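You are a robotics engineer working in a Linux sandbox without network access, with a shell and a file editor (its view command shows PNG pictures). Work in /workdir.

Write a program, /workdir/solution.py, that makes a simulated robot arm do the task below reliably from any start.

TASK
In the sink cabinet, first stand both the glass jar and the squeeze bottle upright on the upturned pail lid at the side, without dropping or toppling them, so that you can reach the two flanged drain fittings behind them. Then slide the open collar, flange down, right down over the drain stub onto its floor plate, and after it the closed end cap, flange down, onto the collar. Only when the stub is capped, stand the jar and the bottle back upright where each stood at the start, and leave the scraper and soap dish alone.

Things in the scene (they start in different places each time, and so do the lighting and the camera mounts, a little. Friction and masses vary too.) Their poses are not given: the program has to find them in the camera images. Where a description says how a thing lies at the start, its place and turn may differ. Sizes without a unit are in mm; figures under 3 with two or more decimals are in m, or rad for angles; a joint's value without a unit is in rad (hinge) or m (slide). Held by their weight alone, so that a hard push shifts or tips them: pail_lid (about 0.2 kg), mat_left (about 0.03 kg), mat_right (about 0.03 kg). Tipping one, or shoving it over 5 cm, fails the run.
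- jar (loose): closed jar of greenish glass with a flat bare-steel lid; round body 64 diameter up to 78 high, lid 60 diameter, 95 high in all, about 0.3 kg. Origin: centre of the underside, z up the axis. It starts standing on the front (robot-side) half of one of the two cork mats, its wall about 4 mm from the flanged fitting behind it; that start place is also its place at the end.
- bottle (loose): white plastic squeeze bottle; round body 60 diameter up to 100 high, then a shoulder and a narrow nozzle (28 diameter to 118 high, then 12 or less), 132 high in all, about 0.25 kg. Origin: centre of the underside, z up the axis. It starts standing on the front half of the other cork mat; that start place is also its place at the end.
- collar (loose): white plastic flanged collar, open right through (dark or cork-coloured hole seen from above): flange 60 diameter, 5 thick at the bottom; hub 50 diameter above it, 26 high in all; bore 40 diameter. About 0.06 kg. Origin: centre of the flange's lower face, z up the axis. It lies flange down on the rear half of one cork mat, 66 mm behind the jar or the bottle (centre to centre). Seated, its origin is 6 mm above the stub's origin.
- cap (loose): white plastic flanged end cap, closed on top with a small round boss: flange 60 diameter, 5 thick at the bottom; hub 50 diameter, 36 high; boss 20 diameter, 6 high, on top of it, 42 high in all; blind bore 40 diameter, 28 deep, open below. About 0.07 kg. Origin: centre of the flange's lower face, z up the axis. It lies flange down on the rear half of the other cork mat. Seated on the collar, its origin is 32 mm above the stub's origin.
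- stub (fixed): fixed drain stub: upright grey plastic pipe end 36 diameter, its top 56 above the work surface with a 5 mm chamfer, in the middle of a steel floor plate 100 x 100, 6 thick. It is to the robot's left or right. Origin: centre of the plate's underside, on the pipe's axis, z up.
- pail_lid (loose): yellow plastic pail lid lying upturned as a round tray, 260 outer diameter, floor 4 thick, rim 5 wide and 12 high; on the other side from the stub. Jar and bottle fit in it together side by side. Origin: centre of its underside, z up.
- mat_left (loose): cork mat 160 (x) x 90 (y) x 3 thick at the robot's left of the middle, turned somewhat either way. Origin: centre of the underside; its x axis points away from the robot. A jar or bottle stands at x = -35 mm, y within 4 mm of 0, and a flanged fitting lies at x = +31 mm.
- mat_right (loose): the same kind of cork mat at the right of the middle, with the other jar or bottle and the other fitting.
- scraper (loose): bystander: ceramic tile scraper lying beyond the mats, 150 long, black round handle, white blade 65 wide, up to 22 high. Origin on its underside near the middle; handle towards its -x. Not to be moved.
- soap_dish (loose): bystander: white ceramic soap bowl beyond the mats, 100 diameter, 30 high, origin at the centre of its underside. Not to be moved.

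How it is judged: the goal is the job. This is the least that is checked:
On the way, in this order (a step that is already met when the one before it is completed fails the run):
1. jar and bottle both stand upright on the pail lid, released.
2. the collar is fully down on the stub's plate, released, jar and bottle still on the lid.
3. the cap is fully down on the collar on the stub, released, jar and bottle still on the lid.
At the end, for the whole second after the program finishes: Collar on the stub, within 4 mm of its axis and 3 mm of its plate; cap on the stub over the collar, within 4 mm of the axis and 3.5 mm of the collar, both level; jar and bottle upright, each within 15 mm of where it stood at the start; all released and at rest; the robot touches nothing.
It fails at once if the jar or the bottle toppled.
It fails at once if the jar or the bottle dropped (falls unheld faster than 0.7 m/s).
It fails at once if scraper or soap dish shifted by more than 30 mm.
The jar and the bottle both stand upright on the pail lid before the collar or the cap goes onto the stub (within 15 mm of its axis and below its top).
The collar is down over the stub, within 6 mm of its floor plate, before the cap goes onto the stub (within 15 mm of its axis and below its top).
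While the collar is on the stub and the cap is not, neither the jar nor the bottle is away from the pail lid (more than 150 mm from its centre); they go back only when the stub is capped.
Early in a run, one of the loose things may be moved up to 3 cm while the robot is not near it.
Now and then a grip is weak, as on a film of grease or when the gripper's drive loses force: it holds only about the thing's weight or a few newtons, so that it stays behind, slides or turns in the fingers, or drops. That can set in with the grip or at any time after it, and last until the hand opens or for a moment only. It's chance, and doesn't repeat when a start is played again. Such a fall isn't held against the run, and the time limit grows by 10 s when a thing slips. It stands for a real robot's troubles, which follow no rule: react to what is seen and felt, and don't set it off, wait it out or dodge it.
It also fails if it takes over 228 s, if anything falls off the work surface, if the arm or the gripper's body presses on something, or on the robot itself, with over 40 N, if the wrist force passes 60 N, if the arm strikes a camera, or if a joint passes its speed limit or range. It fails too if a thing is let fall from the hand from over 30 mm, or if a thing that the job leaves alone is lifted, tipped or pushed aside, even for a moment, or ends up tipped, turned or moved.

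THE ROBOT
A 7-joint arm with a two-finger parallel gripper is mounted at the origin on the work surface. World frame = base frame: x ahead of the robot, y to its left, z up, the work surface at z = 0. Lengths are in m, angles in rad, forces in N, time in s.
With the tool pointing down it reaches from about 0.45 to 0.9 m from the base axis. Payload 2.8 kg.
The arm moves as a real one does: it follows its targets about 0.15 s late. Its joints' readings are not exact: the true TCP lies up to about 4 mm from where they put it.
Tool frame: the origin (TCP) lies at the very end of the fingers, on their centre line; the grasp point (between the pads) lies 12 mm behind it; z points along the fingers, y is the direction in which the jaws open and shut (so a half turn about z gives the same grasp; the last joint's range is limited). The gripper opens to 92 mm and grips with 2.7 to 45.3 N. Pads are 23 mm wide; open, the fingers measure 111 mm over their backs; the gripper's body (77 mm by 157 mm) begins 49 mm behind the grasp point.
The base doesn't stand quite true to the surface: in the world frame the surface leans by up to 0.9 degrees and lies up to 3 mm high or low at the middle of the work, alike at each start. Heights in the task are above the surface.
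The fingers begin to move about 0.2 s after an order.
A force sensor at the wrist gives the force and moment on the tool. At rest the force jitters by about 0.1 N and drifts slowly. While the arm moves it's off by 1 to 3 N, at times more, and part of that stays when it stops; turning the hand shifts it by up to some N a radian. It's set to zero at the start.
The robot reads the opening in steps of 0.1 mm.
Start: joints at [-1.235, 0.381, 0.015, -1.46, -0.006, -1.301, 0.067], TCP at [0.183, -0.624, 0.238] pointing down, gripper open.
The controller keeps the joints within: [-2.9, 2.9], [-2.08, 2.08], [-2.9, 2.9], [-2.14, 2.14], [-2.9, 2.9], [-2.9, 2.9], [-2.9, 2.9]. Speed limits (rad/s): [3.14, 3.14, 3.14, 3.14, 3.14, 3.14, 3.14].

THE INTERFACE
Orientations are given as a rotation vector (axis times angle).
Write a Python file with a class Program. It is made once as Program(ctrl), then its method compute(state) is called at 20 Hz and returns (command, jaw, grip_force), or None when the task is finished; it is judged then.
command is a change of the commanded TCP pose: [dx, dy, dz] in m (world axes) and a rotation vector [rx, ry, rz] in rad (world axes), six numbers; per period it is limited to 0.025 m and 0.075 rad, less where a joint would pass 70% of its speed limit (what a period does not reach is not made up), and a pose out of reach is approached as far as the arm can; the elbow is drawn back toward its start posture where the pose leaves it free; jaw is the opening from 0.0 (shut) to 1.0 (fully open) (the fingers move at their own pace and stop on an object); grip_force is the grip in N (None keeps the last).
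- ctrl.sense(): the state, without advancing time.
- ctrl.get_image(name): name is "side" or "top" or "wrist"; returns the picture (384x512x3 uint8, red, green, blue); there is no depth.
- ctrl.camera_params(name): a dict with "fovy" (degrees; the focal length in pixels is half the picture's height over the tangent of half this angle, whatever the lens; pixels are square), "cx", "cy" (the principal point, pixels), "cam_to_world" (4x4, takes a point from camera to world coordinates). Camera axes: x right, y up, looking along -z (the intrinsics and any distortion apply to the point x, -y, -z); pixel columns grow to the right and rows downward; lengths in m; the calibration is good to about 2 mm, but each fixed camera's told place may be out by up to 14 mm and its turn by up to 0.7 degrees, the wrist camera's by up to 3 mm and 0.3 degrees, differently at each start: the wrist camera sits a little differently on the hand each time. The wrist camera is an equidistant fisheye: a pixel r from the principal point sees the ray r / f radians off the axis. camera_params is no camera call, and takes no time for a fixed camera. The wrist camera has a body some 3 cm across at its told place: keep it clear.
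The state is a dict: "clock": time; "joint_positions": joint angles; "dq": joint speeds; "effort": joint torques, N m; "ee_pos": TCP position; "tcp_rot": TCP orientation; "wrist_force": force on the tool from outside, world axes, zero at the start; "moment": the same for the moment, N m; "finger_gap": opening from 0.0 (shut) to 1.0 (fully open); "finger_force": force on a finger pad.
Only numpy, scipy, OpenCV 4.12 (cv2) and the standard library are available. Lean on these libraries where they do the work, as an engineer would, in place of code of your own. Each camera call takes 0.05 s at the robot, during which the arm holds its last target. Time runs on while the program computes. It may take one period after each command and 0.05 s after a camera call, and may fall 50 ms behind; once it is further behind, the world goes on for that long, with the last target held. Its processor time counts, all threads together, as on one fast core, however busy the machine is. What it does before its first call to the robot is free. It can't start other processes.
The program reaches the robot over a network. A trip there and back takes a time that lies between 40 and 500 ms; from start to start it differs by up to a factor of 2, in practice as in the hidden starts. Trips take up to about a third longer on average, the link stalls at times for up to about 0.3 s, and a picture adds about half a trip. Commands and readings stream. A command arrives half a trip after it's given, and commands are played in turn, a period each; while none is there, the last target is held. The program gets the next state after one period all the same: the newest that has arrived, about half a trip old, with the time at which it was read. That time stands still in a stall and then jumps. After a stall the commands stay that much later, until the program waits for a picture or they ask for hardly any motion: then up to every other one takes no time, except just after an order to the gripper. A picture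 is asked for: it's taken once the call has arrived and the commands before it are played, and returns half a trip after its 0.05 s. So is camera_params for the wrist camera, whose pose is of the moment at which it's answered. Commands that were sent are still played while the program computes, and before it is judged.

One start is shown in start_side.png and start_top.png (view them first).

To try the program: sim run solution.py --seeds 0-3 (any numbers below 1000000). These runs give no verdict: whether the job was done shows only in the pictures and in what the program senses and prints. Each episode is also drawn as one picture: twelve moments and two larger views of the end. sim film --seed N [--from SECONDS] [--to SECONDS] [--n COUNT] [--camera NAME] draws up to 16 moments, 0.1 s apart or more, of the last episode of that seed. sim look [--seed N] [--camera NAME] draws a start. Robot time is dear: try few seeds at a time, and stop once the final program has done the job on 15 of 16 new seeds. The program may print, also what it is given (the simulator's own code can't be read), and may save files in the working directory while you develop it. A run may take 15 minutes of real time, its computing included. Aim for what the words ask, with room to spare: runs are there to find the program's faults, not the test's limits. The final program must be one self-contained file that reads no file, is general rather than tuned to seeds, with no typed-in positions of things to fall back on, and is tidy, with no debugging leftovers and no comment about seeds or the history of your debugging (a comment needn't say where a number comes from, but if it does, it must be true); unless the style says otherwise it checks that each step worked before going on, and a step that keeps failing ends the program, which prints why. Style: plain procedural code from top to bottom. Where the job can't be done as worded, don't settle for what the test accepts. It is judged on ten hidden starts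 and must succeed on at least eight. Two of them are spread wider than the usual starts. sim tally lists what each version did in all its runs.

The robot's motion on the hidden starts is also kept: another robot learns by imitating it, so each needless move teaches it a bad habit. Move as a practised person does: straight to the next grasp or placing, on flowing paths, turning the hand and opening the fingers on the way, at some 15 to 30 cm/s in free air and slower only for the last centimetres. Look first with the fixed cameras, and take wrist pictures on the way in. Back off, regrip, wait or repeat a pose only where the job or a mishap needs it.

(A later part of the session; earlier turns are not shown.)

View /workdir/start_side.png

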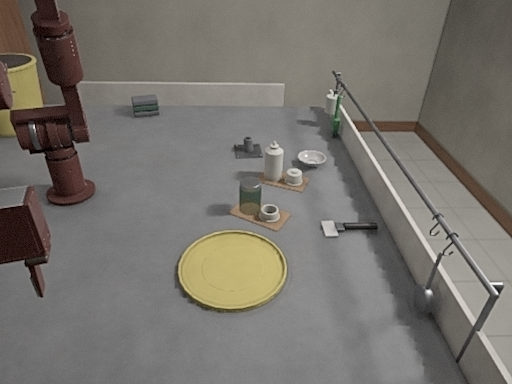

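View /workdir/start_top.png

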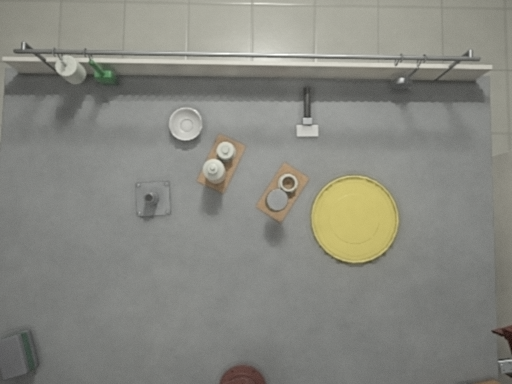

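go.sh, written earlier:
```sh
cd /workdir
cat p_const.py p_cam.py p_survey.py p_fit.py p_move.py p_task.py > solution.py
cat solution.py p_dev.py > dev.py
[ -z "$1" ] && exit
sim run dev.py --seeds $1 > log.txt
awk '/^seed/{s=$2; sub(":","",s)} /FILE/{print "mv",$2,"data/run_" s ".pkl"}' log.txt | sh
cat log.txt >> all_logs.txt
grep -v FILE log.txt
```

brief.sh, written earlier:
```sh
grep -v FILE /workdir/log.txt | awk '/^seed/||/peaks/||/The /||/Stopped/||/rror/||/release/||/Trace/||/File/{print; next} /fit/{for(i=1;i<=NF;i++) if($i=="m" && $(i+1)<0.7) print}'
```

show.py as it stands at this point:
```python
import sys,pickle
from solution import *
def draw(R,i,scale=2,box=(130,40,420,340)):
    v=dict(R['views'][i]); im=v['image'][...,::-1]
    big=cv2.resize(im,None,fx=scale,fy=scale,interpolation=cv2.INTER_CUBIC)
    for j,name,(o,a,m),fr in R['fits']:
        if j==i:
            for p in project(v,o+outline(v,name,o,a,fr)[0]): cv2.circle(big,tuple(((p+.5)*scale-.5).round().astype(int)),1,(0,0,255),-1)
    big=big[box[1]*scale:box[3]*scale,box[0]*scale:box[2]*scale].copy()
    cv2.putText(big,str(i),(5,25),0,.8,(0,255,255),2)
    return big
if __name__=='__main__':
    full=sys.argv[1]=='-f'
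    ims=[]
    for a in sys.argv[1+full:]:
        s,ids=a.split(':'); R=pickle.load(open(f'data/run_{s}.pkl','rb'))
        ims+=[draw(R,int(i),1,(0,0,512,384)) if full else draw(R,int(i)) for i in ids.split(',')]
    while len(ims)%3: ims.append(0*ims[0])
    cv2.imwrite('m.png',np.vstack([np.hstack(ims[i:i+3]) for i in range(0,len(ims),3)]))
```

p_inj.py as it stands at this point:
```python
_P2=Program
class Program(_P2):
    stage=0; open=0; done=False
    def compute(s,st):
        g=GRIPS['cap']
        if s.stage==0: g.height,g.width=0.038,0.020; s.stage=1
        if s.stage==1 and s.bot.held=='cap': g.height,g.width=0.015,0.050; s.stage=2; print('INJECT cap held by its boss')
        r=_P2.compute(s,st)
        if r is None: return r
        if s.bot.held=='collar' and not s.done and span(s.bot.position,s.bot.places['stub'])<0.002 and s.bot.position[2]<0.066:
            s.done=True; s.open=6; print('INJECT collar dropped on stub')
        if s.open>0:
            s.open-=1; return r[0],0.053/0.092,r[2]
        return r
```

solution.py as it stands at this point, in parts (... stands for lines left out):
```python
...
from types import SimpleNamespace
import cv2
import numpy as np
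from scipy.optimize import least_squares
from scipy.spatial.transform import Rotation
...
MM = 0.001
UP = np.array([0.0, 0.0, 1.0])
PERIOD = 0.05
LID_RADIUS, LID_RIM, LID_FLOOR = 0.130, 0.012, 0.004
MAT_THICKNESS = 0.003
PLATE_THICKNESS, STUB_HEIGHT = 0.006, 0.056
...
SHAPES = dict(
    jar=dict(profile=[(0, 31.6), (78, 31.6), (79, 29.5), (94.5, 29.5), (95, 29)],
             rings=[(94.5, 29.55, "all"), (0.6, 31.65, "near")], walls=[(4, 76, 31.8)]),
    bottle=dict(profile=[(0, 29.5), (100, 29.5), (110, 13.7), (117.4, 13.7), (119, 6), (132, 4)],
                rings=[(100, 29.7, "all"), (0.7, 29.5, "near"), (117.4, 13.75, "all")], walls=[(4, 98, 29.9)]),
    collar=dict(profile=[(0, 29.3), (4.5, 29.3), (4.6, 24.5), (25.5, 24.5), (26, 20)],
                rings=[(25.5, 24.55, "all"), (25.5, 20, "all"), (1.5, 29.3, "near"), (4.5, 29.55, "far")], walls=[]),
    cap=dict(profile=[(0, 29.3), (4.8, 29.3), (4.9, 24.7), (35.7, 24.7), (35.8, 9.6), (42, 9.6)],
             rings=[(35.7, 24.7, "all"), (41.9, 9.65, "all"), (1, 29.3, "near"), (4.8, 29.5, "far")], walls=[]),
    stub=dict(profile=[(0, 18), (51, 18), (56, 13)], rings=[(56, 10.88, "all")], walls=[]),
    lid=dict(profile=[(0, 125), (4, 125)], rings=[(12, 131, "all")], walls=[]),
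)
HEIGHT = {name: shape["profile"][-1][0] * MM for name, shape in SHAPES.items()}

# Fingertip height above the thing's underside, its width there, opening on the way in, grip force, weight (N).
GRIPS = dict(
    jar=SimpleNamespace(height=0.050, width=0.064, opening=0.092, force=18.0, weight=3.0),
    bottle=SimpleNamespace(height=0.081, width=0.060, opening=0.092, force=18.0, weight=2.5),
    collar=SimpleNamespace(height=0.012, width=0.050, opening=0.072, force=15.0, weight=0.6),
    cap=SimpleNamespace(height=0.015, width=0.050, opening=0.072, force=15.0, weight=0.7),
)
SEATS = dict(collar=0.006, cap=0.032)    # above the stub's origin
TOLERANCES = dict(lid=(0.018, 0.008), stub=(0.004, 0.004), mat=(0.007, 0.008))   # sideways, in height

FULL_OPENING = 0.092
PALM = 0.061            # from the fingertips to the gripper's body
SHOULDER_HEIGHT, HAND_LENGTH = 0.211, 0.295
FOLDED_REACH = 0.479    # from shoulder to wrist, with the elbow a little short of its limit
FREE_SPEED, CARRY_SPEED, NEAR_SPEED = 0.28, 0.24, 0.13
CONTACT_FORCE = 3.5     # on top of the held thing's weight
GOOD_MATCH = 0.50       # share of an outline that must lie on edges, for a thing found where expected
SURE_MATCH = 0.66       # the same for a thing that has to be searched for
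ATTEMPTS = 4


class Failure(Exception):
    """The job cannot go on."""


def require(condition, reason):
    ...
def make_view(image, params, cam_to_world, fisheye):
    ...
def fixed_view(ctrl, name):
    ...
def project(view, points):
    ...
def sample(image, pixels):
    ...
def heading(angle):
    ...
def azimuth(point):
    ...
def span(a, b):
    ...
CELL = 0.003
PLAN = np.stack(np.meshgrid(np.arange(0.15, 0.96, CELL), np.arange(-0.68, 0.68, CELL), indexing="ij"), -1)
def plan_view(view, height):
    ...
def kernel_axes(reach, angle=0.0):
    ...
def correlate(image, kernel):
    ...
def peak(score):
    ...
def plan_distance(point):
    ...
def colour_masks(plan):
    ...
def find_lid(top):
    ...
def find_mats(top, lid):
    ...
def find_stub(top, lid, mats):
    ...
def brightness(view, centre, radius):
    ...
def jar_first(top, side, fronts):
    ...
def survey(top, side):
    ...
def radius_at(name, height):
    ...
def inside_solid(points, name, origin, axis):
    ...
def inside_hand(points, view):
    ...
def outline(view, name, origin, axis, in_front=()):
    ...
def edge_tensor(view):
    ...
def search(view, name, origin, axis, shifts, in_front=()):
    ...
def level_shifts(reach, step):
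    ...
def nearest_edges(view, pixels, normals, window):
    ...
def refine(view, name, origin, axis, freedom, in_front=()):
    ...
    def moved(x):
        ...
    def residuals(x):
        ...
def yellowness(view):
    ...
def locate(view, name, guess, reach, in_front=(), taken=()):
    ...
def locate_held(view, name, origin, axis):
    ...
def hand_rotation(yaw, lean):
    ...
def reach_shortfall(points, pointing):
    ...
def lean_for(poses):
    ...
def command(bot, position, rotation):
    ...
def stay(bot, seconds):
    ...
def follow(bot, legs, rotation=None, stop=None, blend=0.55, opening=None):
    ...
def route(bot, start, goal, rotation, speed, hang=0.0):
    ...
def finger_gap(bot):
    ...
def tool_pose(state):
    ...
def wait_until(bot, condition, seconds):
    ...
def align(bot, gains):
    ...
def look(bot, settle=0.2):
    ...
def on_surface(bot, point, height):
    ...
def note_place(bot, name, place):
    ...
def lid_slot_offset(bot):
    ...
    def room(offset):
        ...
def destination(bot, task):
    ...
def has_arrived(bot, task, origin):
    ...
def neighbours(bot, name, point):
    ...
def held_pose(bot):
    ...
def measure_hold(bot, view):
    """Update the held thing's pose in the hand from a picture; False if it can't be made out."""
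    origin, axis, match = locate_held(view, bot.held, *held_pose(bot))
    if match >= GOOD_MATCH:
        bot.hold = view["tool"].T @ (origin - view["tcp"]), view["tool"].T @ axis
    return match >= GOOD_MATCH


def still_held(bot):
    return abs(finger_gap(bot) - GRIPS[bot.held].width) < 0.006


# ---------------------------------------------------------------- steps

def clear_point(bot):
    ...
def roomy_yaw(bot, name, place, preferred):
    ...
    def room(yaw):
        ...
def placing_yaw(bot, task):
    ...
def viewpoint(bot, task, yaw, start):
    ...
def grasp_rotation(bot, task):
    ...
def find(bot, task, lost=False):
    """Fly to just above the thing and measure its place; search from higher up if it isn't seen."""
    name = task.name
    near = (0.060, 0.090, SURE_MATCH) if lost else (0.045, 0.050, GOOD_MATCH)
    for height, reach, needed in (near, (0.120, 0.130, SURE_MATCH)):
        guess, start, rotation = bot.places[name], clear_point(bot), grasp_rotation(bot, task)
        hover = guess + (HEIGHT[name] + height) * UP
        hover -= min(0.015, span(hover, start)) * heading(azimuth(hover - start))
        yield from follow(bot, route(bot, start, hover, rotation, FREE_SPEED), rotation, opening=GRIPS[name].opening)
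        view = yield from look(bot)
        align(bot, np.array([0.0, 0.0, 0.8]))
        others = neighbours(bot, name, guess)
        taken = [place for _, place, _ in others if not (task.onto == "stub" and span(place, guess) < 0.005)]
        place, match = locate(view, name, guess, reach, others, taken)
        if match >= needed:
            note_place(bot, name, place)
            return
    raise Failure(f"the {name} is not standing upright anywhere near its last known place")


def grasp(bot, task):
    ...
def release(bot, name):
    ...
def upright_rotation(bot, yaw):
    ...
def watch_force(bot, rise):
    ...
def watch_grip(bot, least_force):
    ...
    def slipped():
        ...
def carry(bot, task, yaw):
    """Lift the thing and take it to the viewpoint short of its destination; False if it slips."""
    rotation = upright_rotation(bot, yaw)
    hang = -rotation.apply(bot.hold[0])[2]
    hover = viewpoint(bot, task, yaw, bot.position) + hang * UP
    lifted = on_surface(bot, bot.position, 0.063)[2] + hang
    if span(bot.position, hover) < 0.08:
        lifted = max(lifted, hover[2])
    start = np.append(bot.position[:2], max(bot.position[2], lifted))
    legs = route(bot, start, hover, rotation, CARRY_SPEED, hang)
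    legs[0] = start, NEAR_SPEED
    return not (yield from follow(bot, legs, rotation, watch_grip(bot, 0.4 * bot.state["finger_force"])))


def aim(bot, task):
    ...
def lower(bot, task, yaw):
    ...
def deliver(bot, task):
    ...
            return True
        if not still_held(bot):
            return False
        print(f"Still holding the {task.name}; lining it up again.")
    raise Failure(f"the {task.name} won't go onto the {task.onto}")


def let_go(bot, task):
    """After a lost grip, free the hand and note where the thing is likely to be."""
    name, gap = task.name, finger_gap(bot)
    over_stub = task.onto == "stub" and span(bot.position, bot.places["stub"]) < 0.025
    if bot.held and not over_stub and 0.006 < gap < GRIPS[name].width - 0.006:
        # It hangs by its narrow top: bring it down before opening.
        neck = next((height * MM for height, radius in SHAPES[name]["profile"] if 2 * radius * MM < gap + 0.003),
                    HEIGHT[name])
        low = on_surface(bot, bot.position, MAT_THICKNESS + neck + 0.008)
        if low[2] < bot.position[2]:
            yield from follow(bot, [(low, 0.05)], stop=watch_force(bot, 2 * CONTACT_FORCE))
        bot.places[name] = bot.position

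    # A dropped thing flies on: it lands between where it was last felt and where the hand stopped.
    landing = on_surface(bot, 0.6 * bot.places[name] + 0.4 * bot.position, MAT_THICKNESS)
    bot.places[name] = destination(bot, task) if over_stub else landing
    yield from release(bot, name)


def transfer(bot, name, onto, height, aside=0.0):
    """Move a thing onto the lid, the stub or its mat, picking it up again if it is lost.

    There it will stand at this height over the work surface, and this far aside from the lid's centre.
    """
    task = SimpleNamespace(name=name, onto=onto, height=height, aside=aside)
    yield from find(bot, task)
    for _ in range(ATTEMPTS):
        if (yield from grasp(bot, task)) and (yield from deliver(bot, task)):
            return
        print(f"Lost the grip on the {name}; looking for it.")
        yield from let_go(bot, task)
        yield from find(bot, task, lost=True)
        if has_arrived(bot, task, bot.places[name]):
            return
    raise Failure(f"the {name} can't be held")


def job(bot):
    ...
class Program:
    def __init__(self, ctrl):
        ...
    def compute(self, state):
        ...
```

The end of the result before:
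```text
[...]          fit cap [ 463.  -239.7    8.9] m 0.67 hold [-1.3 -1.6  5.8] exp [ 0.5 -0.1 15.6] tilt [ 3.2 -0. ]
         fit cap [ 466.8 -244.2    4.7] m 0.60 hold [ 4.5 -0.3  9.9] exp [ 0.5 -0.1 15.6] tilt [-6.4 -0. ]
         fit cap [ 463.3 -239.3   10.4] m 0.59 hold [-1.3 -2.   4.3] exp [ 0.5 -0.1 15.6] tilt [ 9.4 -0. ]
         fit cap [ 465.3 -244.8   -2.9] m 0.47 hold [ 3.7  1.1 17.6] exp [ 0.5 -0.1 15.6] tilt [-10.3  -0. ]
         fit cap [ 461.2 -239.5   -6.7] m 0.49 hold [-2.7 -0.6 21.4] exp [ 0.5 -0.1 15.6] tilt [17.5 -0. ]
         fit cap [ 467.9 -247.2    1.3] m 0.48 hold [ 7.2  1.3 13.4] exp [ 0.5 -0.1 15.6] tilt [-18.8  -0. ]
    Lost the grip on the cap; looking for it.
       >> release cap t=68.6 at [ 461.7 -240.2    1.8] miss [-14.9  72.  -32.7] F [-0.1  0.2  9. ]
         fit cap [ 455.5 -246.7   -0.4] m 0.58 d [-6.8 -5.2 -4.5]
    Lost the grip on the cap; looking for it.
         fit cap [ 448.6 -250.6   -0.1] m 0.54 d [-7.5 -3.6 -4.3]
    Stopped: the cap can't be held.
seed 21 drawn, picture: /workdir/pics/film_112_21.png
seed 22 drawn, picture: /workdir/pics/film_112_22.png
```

```bash
cd /workdir; grep -v FILE log.txt | cut -c1-130 | sed -n '14,36p'; sed -n '/^seed 22/,$p' log.txt | cut -c1-130 | sed -n '20,52p'; python3 - <<'E'
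from show import *
ims=[]
for s,ids in ((21,(6,7,9,10,11,12)),(22,(6,7,8,9,11,12))):
    R=pickle.load(open(f'data/run_{s}.pkl','rb'))
    ims+=[draw(R,min(i,len(R['views'])-1)) for i in ids]
cv2.imwrite('m.png',cv2.resize(np.vstack([np.hstack(ims[i:i+4]) for i in range(0,12,4)]),None,fx=.8,fy=.8))
E
```

View /workdir/m.png

```text
         fit jar [ 493.5 -492.2   54.6] m 0.74 hold [ 1.1  0.2 47.7] exp [ 0.7 -0.4 49.7] tilt [-0.  0.]
         fit jar [ 493.5 -492.4   54.9] m 0.92 hold [ 1.2  0.4 47.3] exp [ 0.7 -0.4 49.7] tilt [-0.4  0. ]
         fit lid [ 432.5 -489.3    4.9] m 0.92 d [-0.5  0.7  0.6]
       >> release jar t=23.2 at [ 488.3 -510.7    8.8] miss [ 1.2 -1.6  0. ] F [-1.5  2.2  6.4]
      look 4 t=26.4 read-cmd [-1.3 -3.7 -0. ] q4 -1.63
         fit collar [ 626.3 -214.     4.7] m 0.97 d [ 5.8 -4.5  1. ]
      look 5 t=31.8 read-cmd [ 1.3 -3.6 -0. ] q4 -1.83
         fit collar [531.9 247.7  71.4] m 0.83 hold [-0.3  0.  15.2] exp [-1.3  0.4 13. ] tilt [ 0.1 -0. ]
         fit collar [531.8 247.5  71.2] m 0.81 hold [-0.6  0.1 15.4] exp [-1.3  0.4 13. ] tilt [ 0.6 -0. ]
         fit stub [551.3 299.1   1.1] m 0.91 d [-3.3  1.4  5.5]
    INJECT collar dropped on stub
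      look 6 t=34.4 read-cmd [ -2.   -1.6 -12.4] q4 -1.73
    Lost the grip on the collar; looking for it.
      look 7 t=36.8 read-cmd [-0.2  0.8  0.9] q4 -1.67
         fit collar [550.9 301.1   5.8] m 0.85 d [-0.4  2.  -0.5]
      look 8 t=39.3 read-cmd [ 0.3  0.2 -1.4] q4 -1.60
         fit cap [651.2 -22.    2.2] m 0.97 d [ 0.7  5.4 -0.8]
    INJECT cap held by its boss
      look 9 t=43.8 read-cmd [-1.1 -1.3 -0.1] q4 -1.79
    Lost the grip on the cap; looking for it.
      look 10 t=48.1 read-cmd [-0.1 -0.   0.5] q4 -1.77
         fit cap [451.3 266.8   2.7] m 0.51 d [-76.3  14.   -0. ]
      look 11 t=49.6 read-cmd [-0.1 -0.2  0. ] q4 -1.71
         fit collar [ 457.8 -269.9   79.8] m 0.84 hold [-1.  -0.1 10.6] exp [-0.   0.7 11.4] tilt [-0.1  0. ]
         fit collar [ 457.9 -270.1   80. ] m 0.84 hold [-0.8 -0.1 10.5] exp [-0.   0.7 11.4] tilt [-0.7  0. ]
         fit stub [ 476.6 -312.2    3.4] m 1.00 d [-0.4  6.7  3.3]
    INJECT collar dropped on stub
      look 6 t=35.6 read-cmd [ -0.9   1.6 -10. ] q4 -1.82
    Lost the grip on the collar; looking for it.
      look 7 t=38.2 read-cmd [ 0.7 -0.4  0.8] q4 -1.82
         fit collar [ 469.6 -308.1    0.9] m 0.57 d [-7.   4.2 -7.6]
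      look 8 t=39.9 read-cmd [ 0.2 -0.1 -0.5] q4 -1.76
         fit collar [ 473.3 -311.4   -4.2] m 0.82 d [ -3.3   0.8 -12.7]
    Lost the grip on the collar; looking for it.
      look 9 t=44.0 read-cmd [ 0.2 -0.1 -0.2] q4 -1.82
         fit collar [ 469.5 -310.6    0.9] m 0.65 d [-7.   1.6 -7.6]
      look 10 t=45.9 read-cmd [ 0.2 -0.2  0.1] q4 -1.77
         fit collar [ 474.9 -315.3    9.4] m 0.84 d [-1.7 -3.1  0.9]
      look 11 t=48.4 read-cmd [ 0.3 -2.4  0.1] q4 -1.86
         fit cap [564.7  27.9   1.7] m 0.97 d [-3.1  4.6 -0.1]
    INJECT cap held by its boss
      look 12 t=53.2 read-cmd [ 1.1  1.  -1.1] q4 -1.86
    Lost the grip on the cap; looking for it.
      look 13 t=57.5 read-cmd [ 0.4  1.2 -0.2] q4 -1.90
         fit cap [ 459.2 -247.1   -1.6] m 0.58 d [ 2.4 17.  -5.9]
      look 14 t=59.2 read-cmd [ 0.3  1.3 -0. ] q4 -1.84
         fit cap [ 459.9 -247.9   -2.3] m 0.76 d [ 3.1 16.2 -6.6]
    Lost the grip on the cap; looking for it.
      look 15 t=64.0 read-cmd [ 0.3  1.2 -0. ] q4 -1.92
         fit cap [ 461.7 -244.    -1.7] m 0.58 d [ 1.9  3.9 -5.9]
      look 16 t=65.6 read-cmd [ 0.2  1.2 -0. ] q4 -1.86
         fit cap [ 462.8 -244.5   -1.2] m 0.76 d [ 2.9  3.4 -5.4]
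      look 17 t=68.6 read-cmd [-0.   1.8  0.4] q4 -1.97
         fit cap [ 461.7 -240.2    1.8] m 0.65 hold [-2.  -0.4 12.9] exp [ 0.5 -0.1 15.6] tilt [-0. -0.]
         fit cap [ 459.5 -239.5   -0.2] m 0.56 hold [-4.2  0.4 14.9] exp [ 0.5 -0.1 15.6] tilt [ 1.6 -0. ]
         fit cap [ 463.  -239.7    8.9] m 0.67 hold [-1.3 -1.6  5.8] exp [ 0.5 -0.1 15.6] tilt [ 3.2 -0. ]
```

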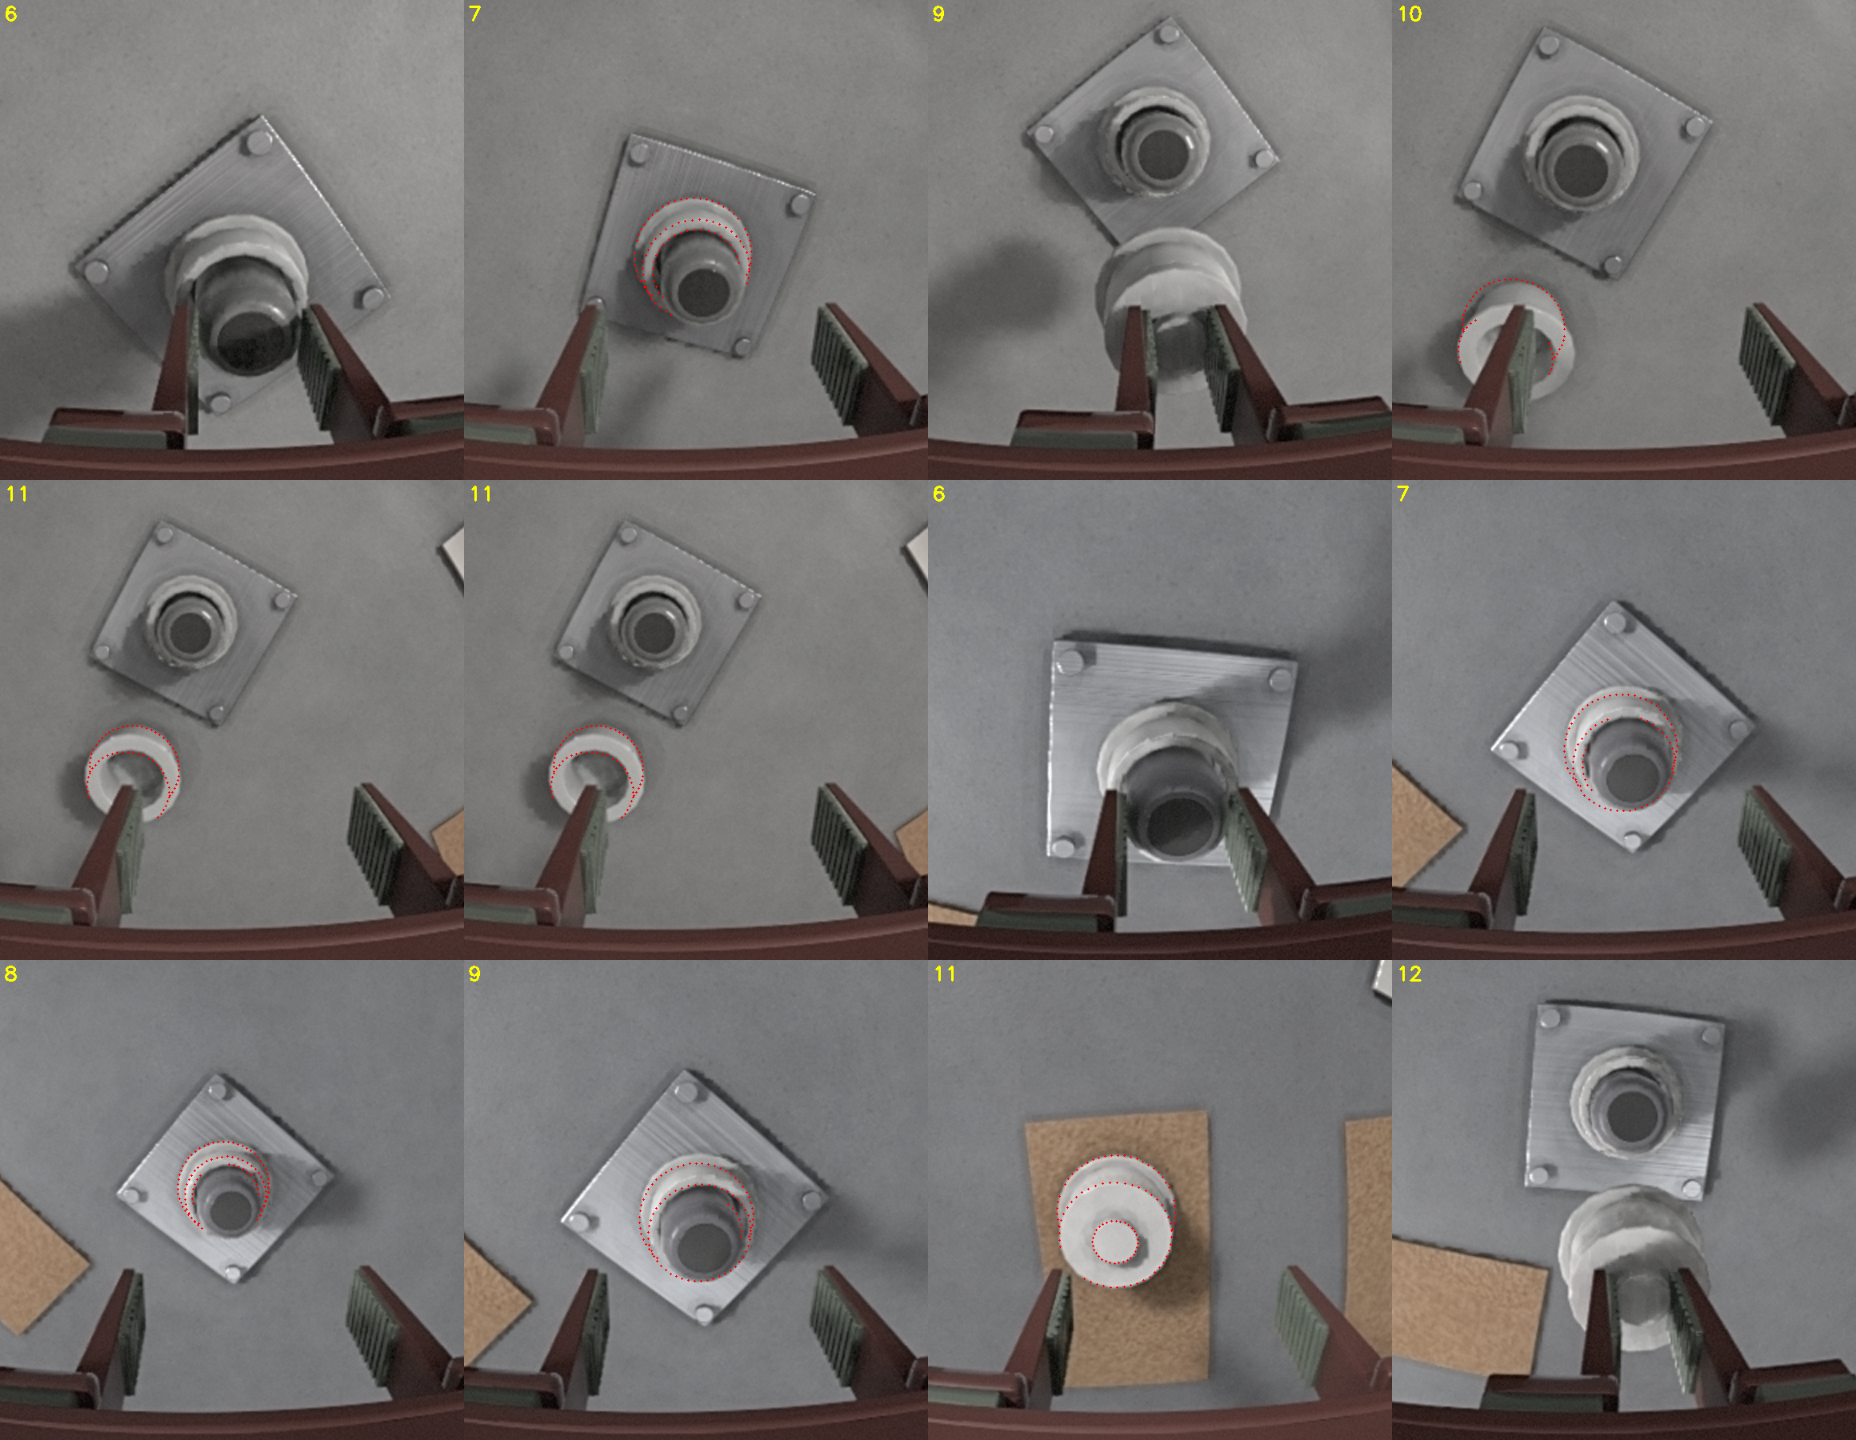

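```bash
cd /workdir; python3 - <<'E'
import pickle
from solution import *
for s in (21,22):
    R=pickle.load(open(f'data/run_{s}.pkl','rb'));L=R['log']
    f=np.array([np.linalg.norm(l[0]['wrist_force']) for l in L]);last=-9
    for l,x in zip(L,f):
        t=l[0]['clock']
        if x>25 and t-last>2: print(s,'t',round(t,1),'peak',round(max(y for m,y in zip(L,f) if t<=m[0]['clock']<t+2),1),'gap',round(l[0]['finger_gap']*92,1),l[3]);last=t
fr=np.diag([0.001,0.001,0,0,0,0])[:2]
for s,ids in ((21,(5,7,10,11)),(22,(5,7,8,9,10,13)),(17,(8,9)),(24,(5,7)),(41,(5,7))):
    R=pickle.load(open(f'data/run_{s}.pkl','rb'))
    for i in ids:
        v=dict(R['views'][i]);v['image']=v['image'].astype(np.float32)
        st=[f[2][0] for f in R['fits'] if f[1]=='stub'][0];out=[]
        for dz in (0,-.005,-.010,-.020):
            g=st+(0.006+dz)*UP;front=[('stub',st,UP)]
            o=search(v,'collar',g,UP,level_shifts(0.003,0.001),front)
            o,_,m=refine(v,'collar',o,UP,fr,front);out.append('%.1f/%.2f'%(span(o,st)*1e3,m))
        print(s,i,v['held'],out)
E
```

```text
21 t 34.4 peak 30.2 gap 34.7 None
21 t 45.7 peak 34.2 gap 18.9 None
22 t 35.7 peak 30.5 gap 35.0 None
22 t 55.0 peak 47.5 gap 19.0 None
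21 5 collar ['4.1/0.33', '3.8/0.25', '3.5/0.26', '2.5/0.33']
21 7 None ['2.2/0.84', '1.5/0.81', '1.4/0.74', '3.4/0.60']
21 10 None ['2.5/0.83', '2.3/0.84', '2.2/0.76', '1.8/0.62']
21 11 None ['2.4/0.85', '2.2/0.83', '2.1/0.80', '2.1/0.74']
22 5 collar ['3.7/0.36', '2.8/0.33', '1.0/0.33', '1.5/0.48']
22 7 None ['2.0/0.83', '3.0/0.84', '4.0/0.74', '2.5/0.60']
22 8 None ['1.7/0.79', '2.2/0.75', '2.9/0.83', '4.4/0.76']
22 9 None ['3.3/0.77', '3.6/0.75', '3.8/0.73', '5.4/0.67']
22 10 None ['3.5/0.86', '3.7/0.79', '3.5/0.74', '4.3/0.73']
22 13 None ['2.3/0.78', '1.9/0.70', '1.9/0.59', '1.5/0.63']
17 8 collar ['2.2/0.81', '3.4/0.75', '4.4/0.64', '3.5/0.63']
17 9 None ['2.2/0.85', '3.0/0.80', '3.1/0.61', '4.7/0.54']
24 5 collar ['3.6/0.36', '3.4/0.32', '3.4/0.37', '2.1/0.43']
24 7 cap ['0.2/0.87', '0.3/0.72', '1.6/0.68', '1.4/0.55']
41 5 collar ['2.2/0.33', '0.5/0.32', '1.5/0.41', '3.2/0.36']
41 7 cap ['0.5/0.88', '0.8/0.78', '0.9/0.74', '2.6/0.65']
```

```bash
cd /workdir; python3 - <<'E'
def edit(f,pairs):
    s=open(f).read()
    for a,b in pairs:
        assert a in s,(f,a)
        s=s.replace(a,b)
    open(f,'w').write(s)
s=open('p_task.py').read()
a=s.index("def let_go"); b=s.index("def transfer")
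s=s[:a]+'''def let_go(bot, task, source):
    """After a lost grip, free the hand and note where the thing is likely to be."""
    name, gap = task.name, finger_gap(bot)
    if task.onto == "stub" and span(bot.position, bot.places["stub"]) < 0.025:
        likely = destination(bot, task)
    elif bot.held and 0.006 < gap < GRIPS[name].width - 0.006:
        # It hangs by its narrow top: take it back to where it stood before opening.
        necks = [height * MM for height, radius in SHAPES[name]["profile"] if 2 * radius * MM < gap + 0.003]
        low = source + (min([HEIGHT[name], *necks]) + 0.008) * UP
        above = np.append(low[:2], max(bot.position[2], low[2]))
        legs = route(bot, bot.position, above, bot.rotation, NEAR_SPEED, HEIGHT[name]) + [(low, 0.05)]
        yield from follow(bot, legs, stop=watch_force(bot, 2 * CONTACT_FORCE))
        likely = source
    else:
        # A dropped thing flies on: it lands between where it was last felt and where the hand stopped.
        likely = on_surface(bot, 0.6 * bot.places[name] + 0.4 * bot.position, MAT_THICKNESS)
    bot.places[name] = likely
    yield from release(bot, name)


'''+s[b:]
open('p_task.py','w').write(s)
edit('p_task.py',[
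 ('''        if (yield from grasp(bot, task)) and''','''        source = bot.places[name]
        if (yield from grasp(bot, task)) and'''),
 ("let_go(bot, task)\n","let_go(bot, task, source)\n"),
 ('''        taken = [place for _, place, _ in others if not (task.onto == "stub" and span(place, guess) < 0.005)]
        place, match = locate(view, name, guess, reach, others, taken)
        if match >= needed:
''','''        if lost and task.onto == "stub" and is_seated(bot, task, view):
            bot.places[name] = destination(bot, task)
            return
        place, match = locate(view, name, guess, reach, others, [origin for _, origin, _ in others])
        if match >= needed:
            if lost:
                by_plate = span(place, bot.places["stub"]) < 0.09
                place[2] = max(place[2], on_surface(bot, place, PLATE_THICKNESS if by_plate else MAT_THICKNESS)[2])
'''),
 ('''def still_held(bot):''','''def is_seated(bot, task, view):
    """Whether the picture shows the fitting on its seat, where the stub may hide much of it."""
    seat, stub = destination(bot, task), [("stub", bot.places["stub"], UP)]
    origin = search(view, task.name, seat, UP, level_shifts(0.003, 0.001), stub)
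    origin, _, match = refine(view, task.name, origin, UP, MM * np.eye(6)[:2], stub)
    return match >= SURE_MATCH and span(origin, seat) < 0.006


def still_held(bot):'''),
 ('0.4 * bot.state["finger_force"]','0.55 * bot.state["finger_force"]'),
])
edit('p_const.py',[("force=15.0","force=13.0")])
E
sh go.sh; awk 'length>120{print FILENAME": "FNR": "length}' solution.py; python3 - <<'E'
import pickle
from solution import *
for s,ids in ((21,(7,10,11)),(22,(7,8,9,10,13,14)),(17,(9,)),(24,(7,)),(41,(7,)),(20,(11,)),(12,(8,))):
    R=pickle.load(open(f'data/run_{s}.pkl','rb'))
    for i in ids:
        v=dict(R['views'][i]);v['image']=v['image'].astype(np.float32)
        st=[f[2][0] for f in R['fits'] if f[1]=='stub'][0];front=[('stub',st,UP)]
        o=search(v,'cap',st+.032*UP,UP,level_shifts(0.003,0.001),front)
        o,_,m=refine(v,'cap',o,UP,MM*np.eye(6)[:2],front);print(s,i,'%.1f/%.2f'%(span(o,st)*1e3,m),end=' | ')
E
python3 - <<'E'
s=open('/workdir/p_inj.py').read()
s=s.replace("        if s.open>0:","""        if s.bot.held=='cap' and not hasattr(s,'d2') and span(s.bot.position,s.bot.places['stub'])<0.002 and s.bot.position[2]<0.070:
            s.d2=True; s.open=6; print('INJECT cap dropped on stub')
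        if s.open>0:""")
open('/workdir/p_inj.py','w').write(s)
E
cat dev.py p_inj.py > inj.py; sim run inj.py --seeds 22 > log.txt; awk '/^seed/{s=$2; sub(":","",s)} /FILE/{print "mv",$2,"data/run_" s ".pkl"}' log.txt | sh; echo; sh brief.sh
```

```text
21 7 4.2/0.45 | 21 10 2.5/0.40 | 21 11 2.2/0.63 | 22 7 3.6/0.48 | 22 8 3.5/0.53 | 22 9 3.6/0.41 | 22 10 4.3/0.49 | 22 13 3.8/0.59 | 22 14 3.1/0.72 | 17 9 3.8/0.45 | 24 7 3.1/0.59 | 41 7 2.5/0.61 | 20 11 4.3/0.50 | 12 8 1.5/0.96 | 
seed 22: ran (92.49 s, 0.44 s of it while the program computed)
  peaks (forces smoothed over 0.04 s; joint_speed as a share of its limit): {'wrist_N': 25.47, 'joint_speed': 0.34}
       >> release bottle t=12.8 at [536.6 420.5  -0.2] miss [ 2.   0.5 -0.2] F [ 1.1 -0.1  5.9]
       >> release jar t=24.6 at [422.  401.    1.5] miss [1.3 0.1 1.3] F [ 0.4 -0.5  7.5]
    INJECT collar dropped on stub
    Lost the grip on the collar; looking for it.
    INJECT cap held by its boss
    Lost the grip on the cap; looking for it.
         fit cap [ 476.6 -312.2   34.7] m 0.00 d [ -87.9 -341.7   32.9]
    INJECT cap dropped on stub
    Still holding the cap; lining it up again.
       >> release cap t=65.3 at [ 477.8 -312.    34. ] miss [ 0.5  0.6 -0.8] F [-0.8  0.8  6.5]
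       >> release jar t=77.6 at [ 515.6 -155.4    4.4] miss [1.  1.5 3.3] F [-1.9  0.4  9.5]
       >> release bottle t=88.8 at [500.9  19.9   2.2] miss [ 1.3  0.7 -0.1] F [-1.4  0.1  6.5]
    Done: the stub is capped, the jar and the bottle are back.
seed 22 drawn, picture: /workdir/pics/film_113_22.png
```

```bash
cd /workdir; python3 - <<'E'
s=open('p_const.py').read()
s=s.replace("ATTEMPTS = 4","SEATED_MATCH = dict(collar=0.60, cap=0.82)      # a collar alone on the stub looks somewhat like the cap\nATTEMPTS = 4")
open('p_const.py','w').write(s)
s=open('p_task.py').read()
s=s.replace("match >= SURE_MATCH and span(origin, seat)","match >= SEATED_MATCH[task.name] and span(origin, seat)")
open('p_task.py','w').write(s)
E
sh go.sh; python3 -m pyflakes solution.py 2>/dev/null; md5sum solution.py; sim run solution.py --seeds 1000-1007 | tee final1.txt
```

```text
8ee34c4164f215496273111097fb4de5  solution.py
seed 1000: ran (69.44 s, 0.46 s of it while the program computed)
  peaks (forces smoothed over 0.04 s; joint_speed as a share of its limit): {'wrist_N': 23.43, 'joint_speed': 0.18}
  printed:
    Done: the stub is capped, the jar and the bottle are back.
seed 1001: ran (71.38 s, 0.34 s of it while the program computed)
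  peaks (forces smoothed over 0.04 s; joint_speed as a share of its limit): {'wrist_N': 15.37, 'joint_speed': 0.15}
  printed:
    Done: the stub is capped, the jar and the bottle are back.
seed 1002: ran (69.82 s, 0.37 s of it while the program computed)
  peaks (forces smoothed over 0.04 s; joint_speed as a share of its limit): {'wrist_N': 16.64, 'joint_speed': 0.21}
  printed:
    Done: the stub is capped, the jar and the bottle are back.
seed 1003: ran (68.44 s, 0.57 s of it while the program computed)
  peaks (forces smoothed over 0.04 s; joint_speed as a share of its limit): {'wrist_N': 15.28, 'joint_speed': 0.23}
  printed:
    Done: the stub is capped, the jar and the bottle are back.
seed 1004: ran (72.84 s, 0.52 s of it while the program computed)
  peaks (forces smoothed over 0.04 s; joint_speed as a share of its limit): {'wrist_N': 18.6, 'joint_speed': 0.2}
  printed:
    Done: the stub is capped, the jar and the bottle are back.
seed 1005: ran (66.01 s, 0.42 s of it while the program computed)
  peaks (forces smoothed over 0.04 s; joint_speed as a share of its limit): {'wrist_N': 18.06, 'joint_speed': 0.24}
  printed:
    Done: the stub is capped, the jar and the bottle are back.
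seed 1006: ran (73.72 s, 0.63 s of it while the program computed)
  peaks (forces smoothed over 0.04 s; joint_speed as a share of its limit): {'wrist_N': 18.51, 'joint_speed': 0.16}
  printed:
    Done: the stub is capped, the jar and the bottle are back.
seed 1007: ran (75.75 s, 0.56 s of it while the program computed)
  peaks (forces smoothed over 0.04 s; joint_speed as a share of its limit): {'wrist_N': 15.25, 'joint_speed': 0.24}
  printed:
    Lost the grip on the collar; looking for it.
    Lost the grip on the cap; looking for it.
    Done: the stub is capped, the jar and the bottle are back.
seed 1000 drawn, picture: /workdir/pics/film_121_1000.png
seed 1001 drawn, picture: /workdir/pics/film_121_1001.png
seed 1002 drawn, picture: /workdir/pics/film_121_1002.png
seed 1003 drawn, picture: /workdir/pics/film_121_1003.png
seed 1004 drawn, picture: /workdir/pics/film_121_1004.png
seed 1005 drawn, picture: /workdir/pics/film_121_1005.png
seed 1006 drawn, picture: /workdir/pics/film_121_1006.png
seed 1007 drawn, picture: /workdir/pics/film_121_1007.png
8 run
```

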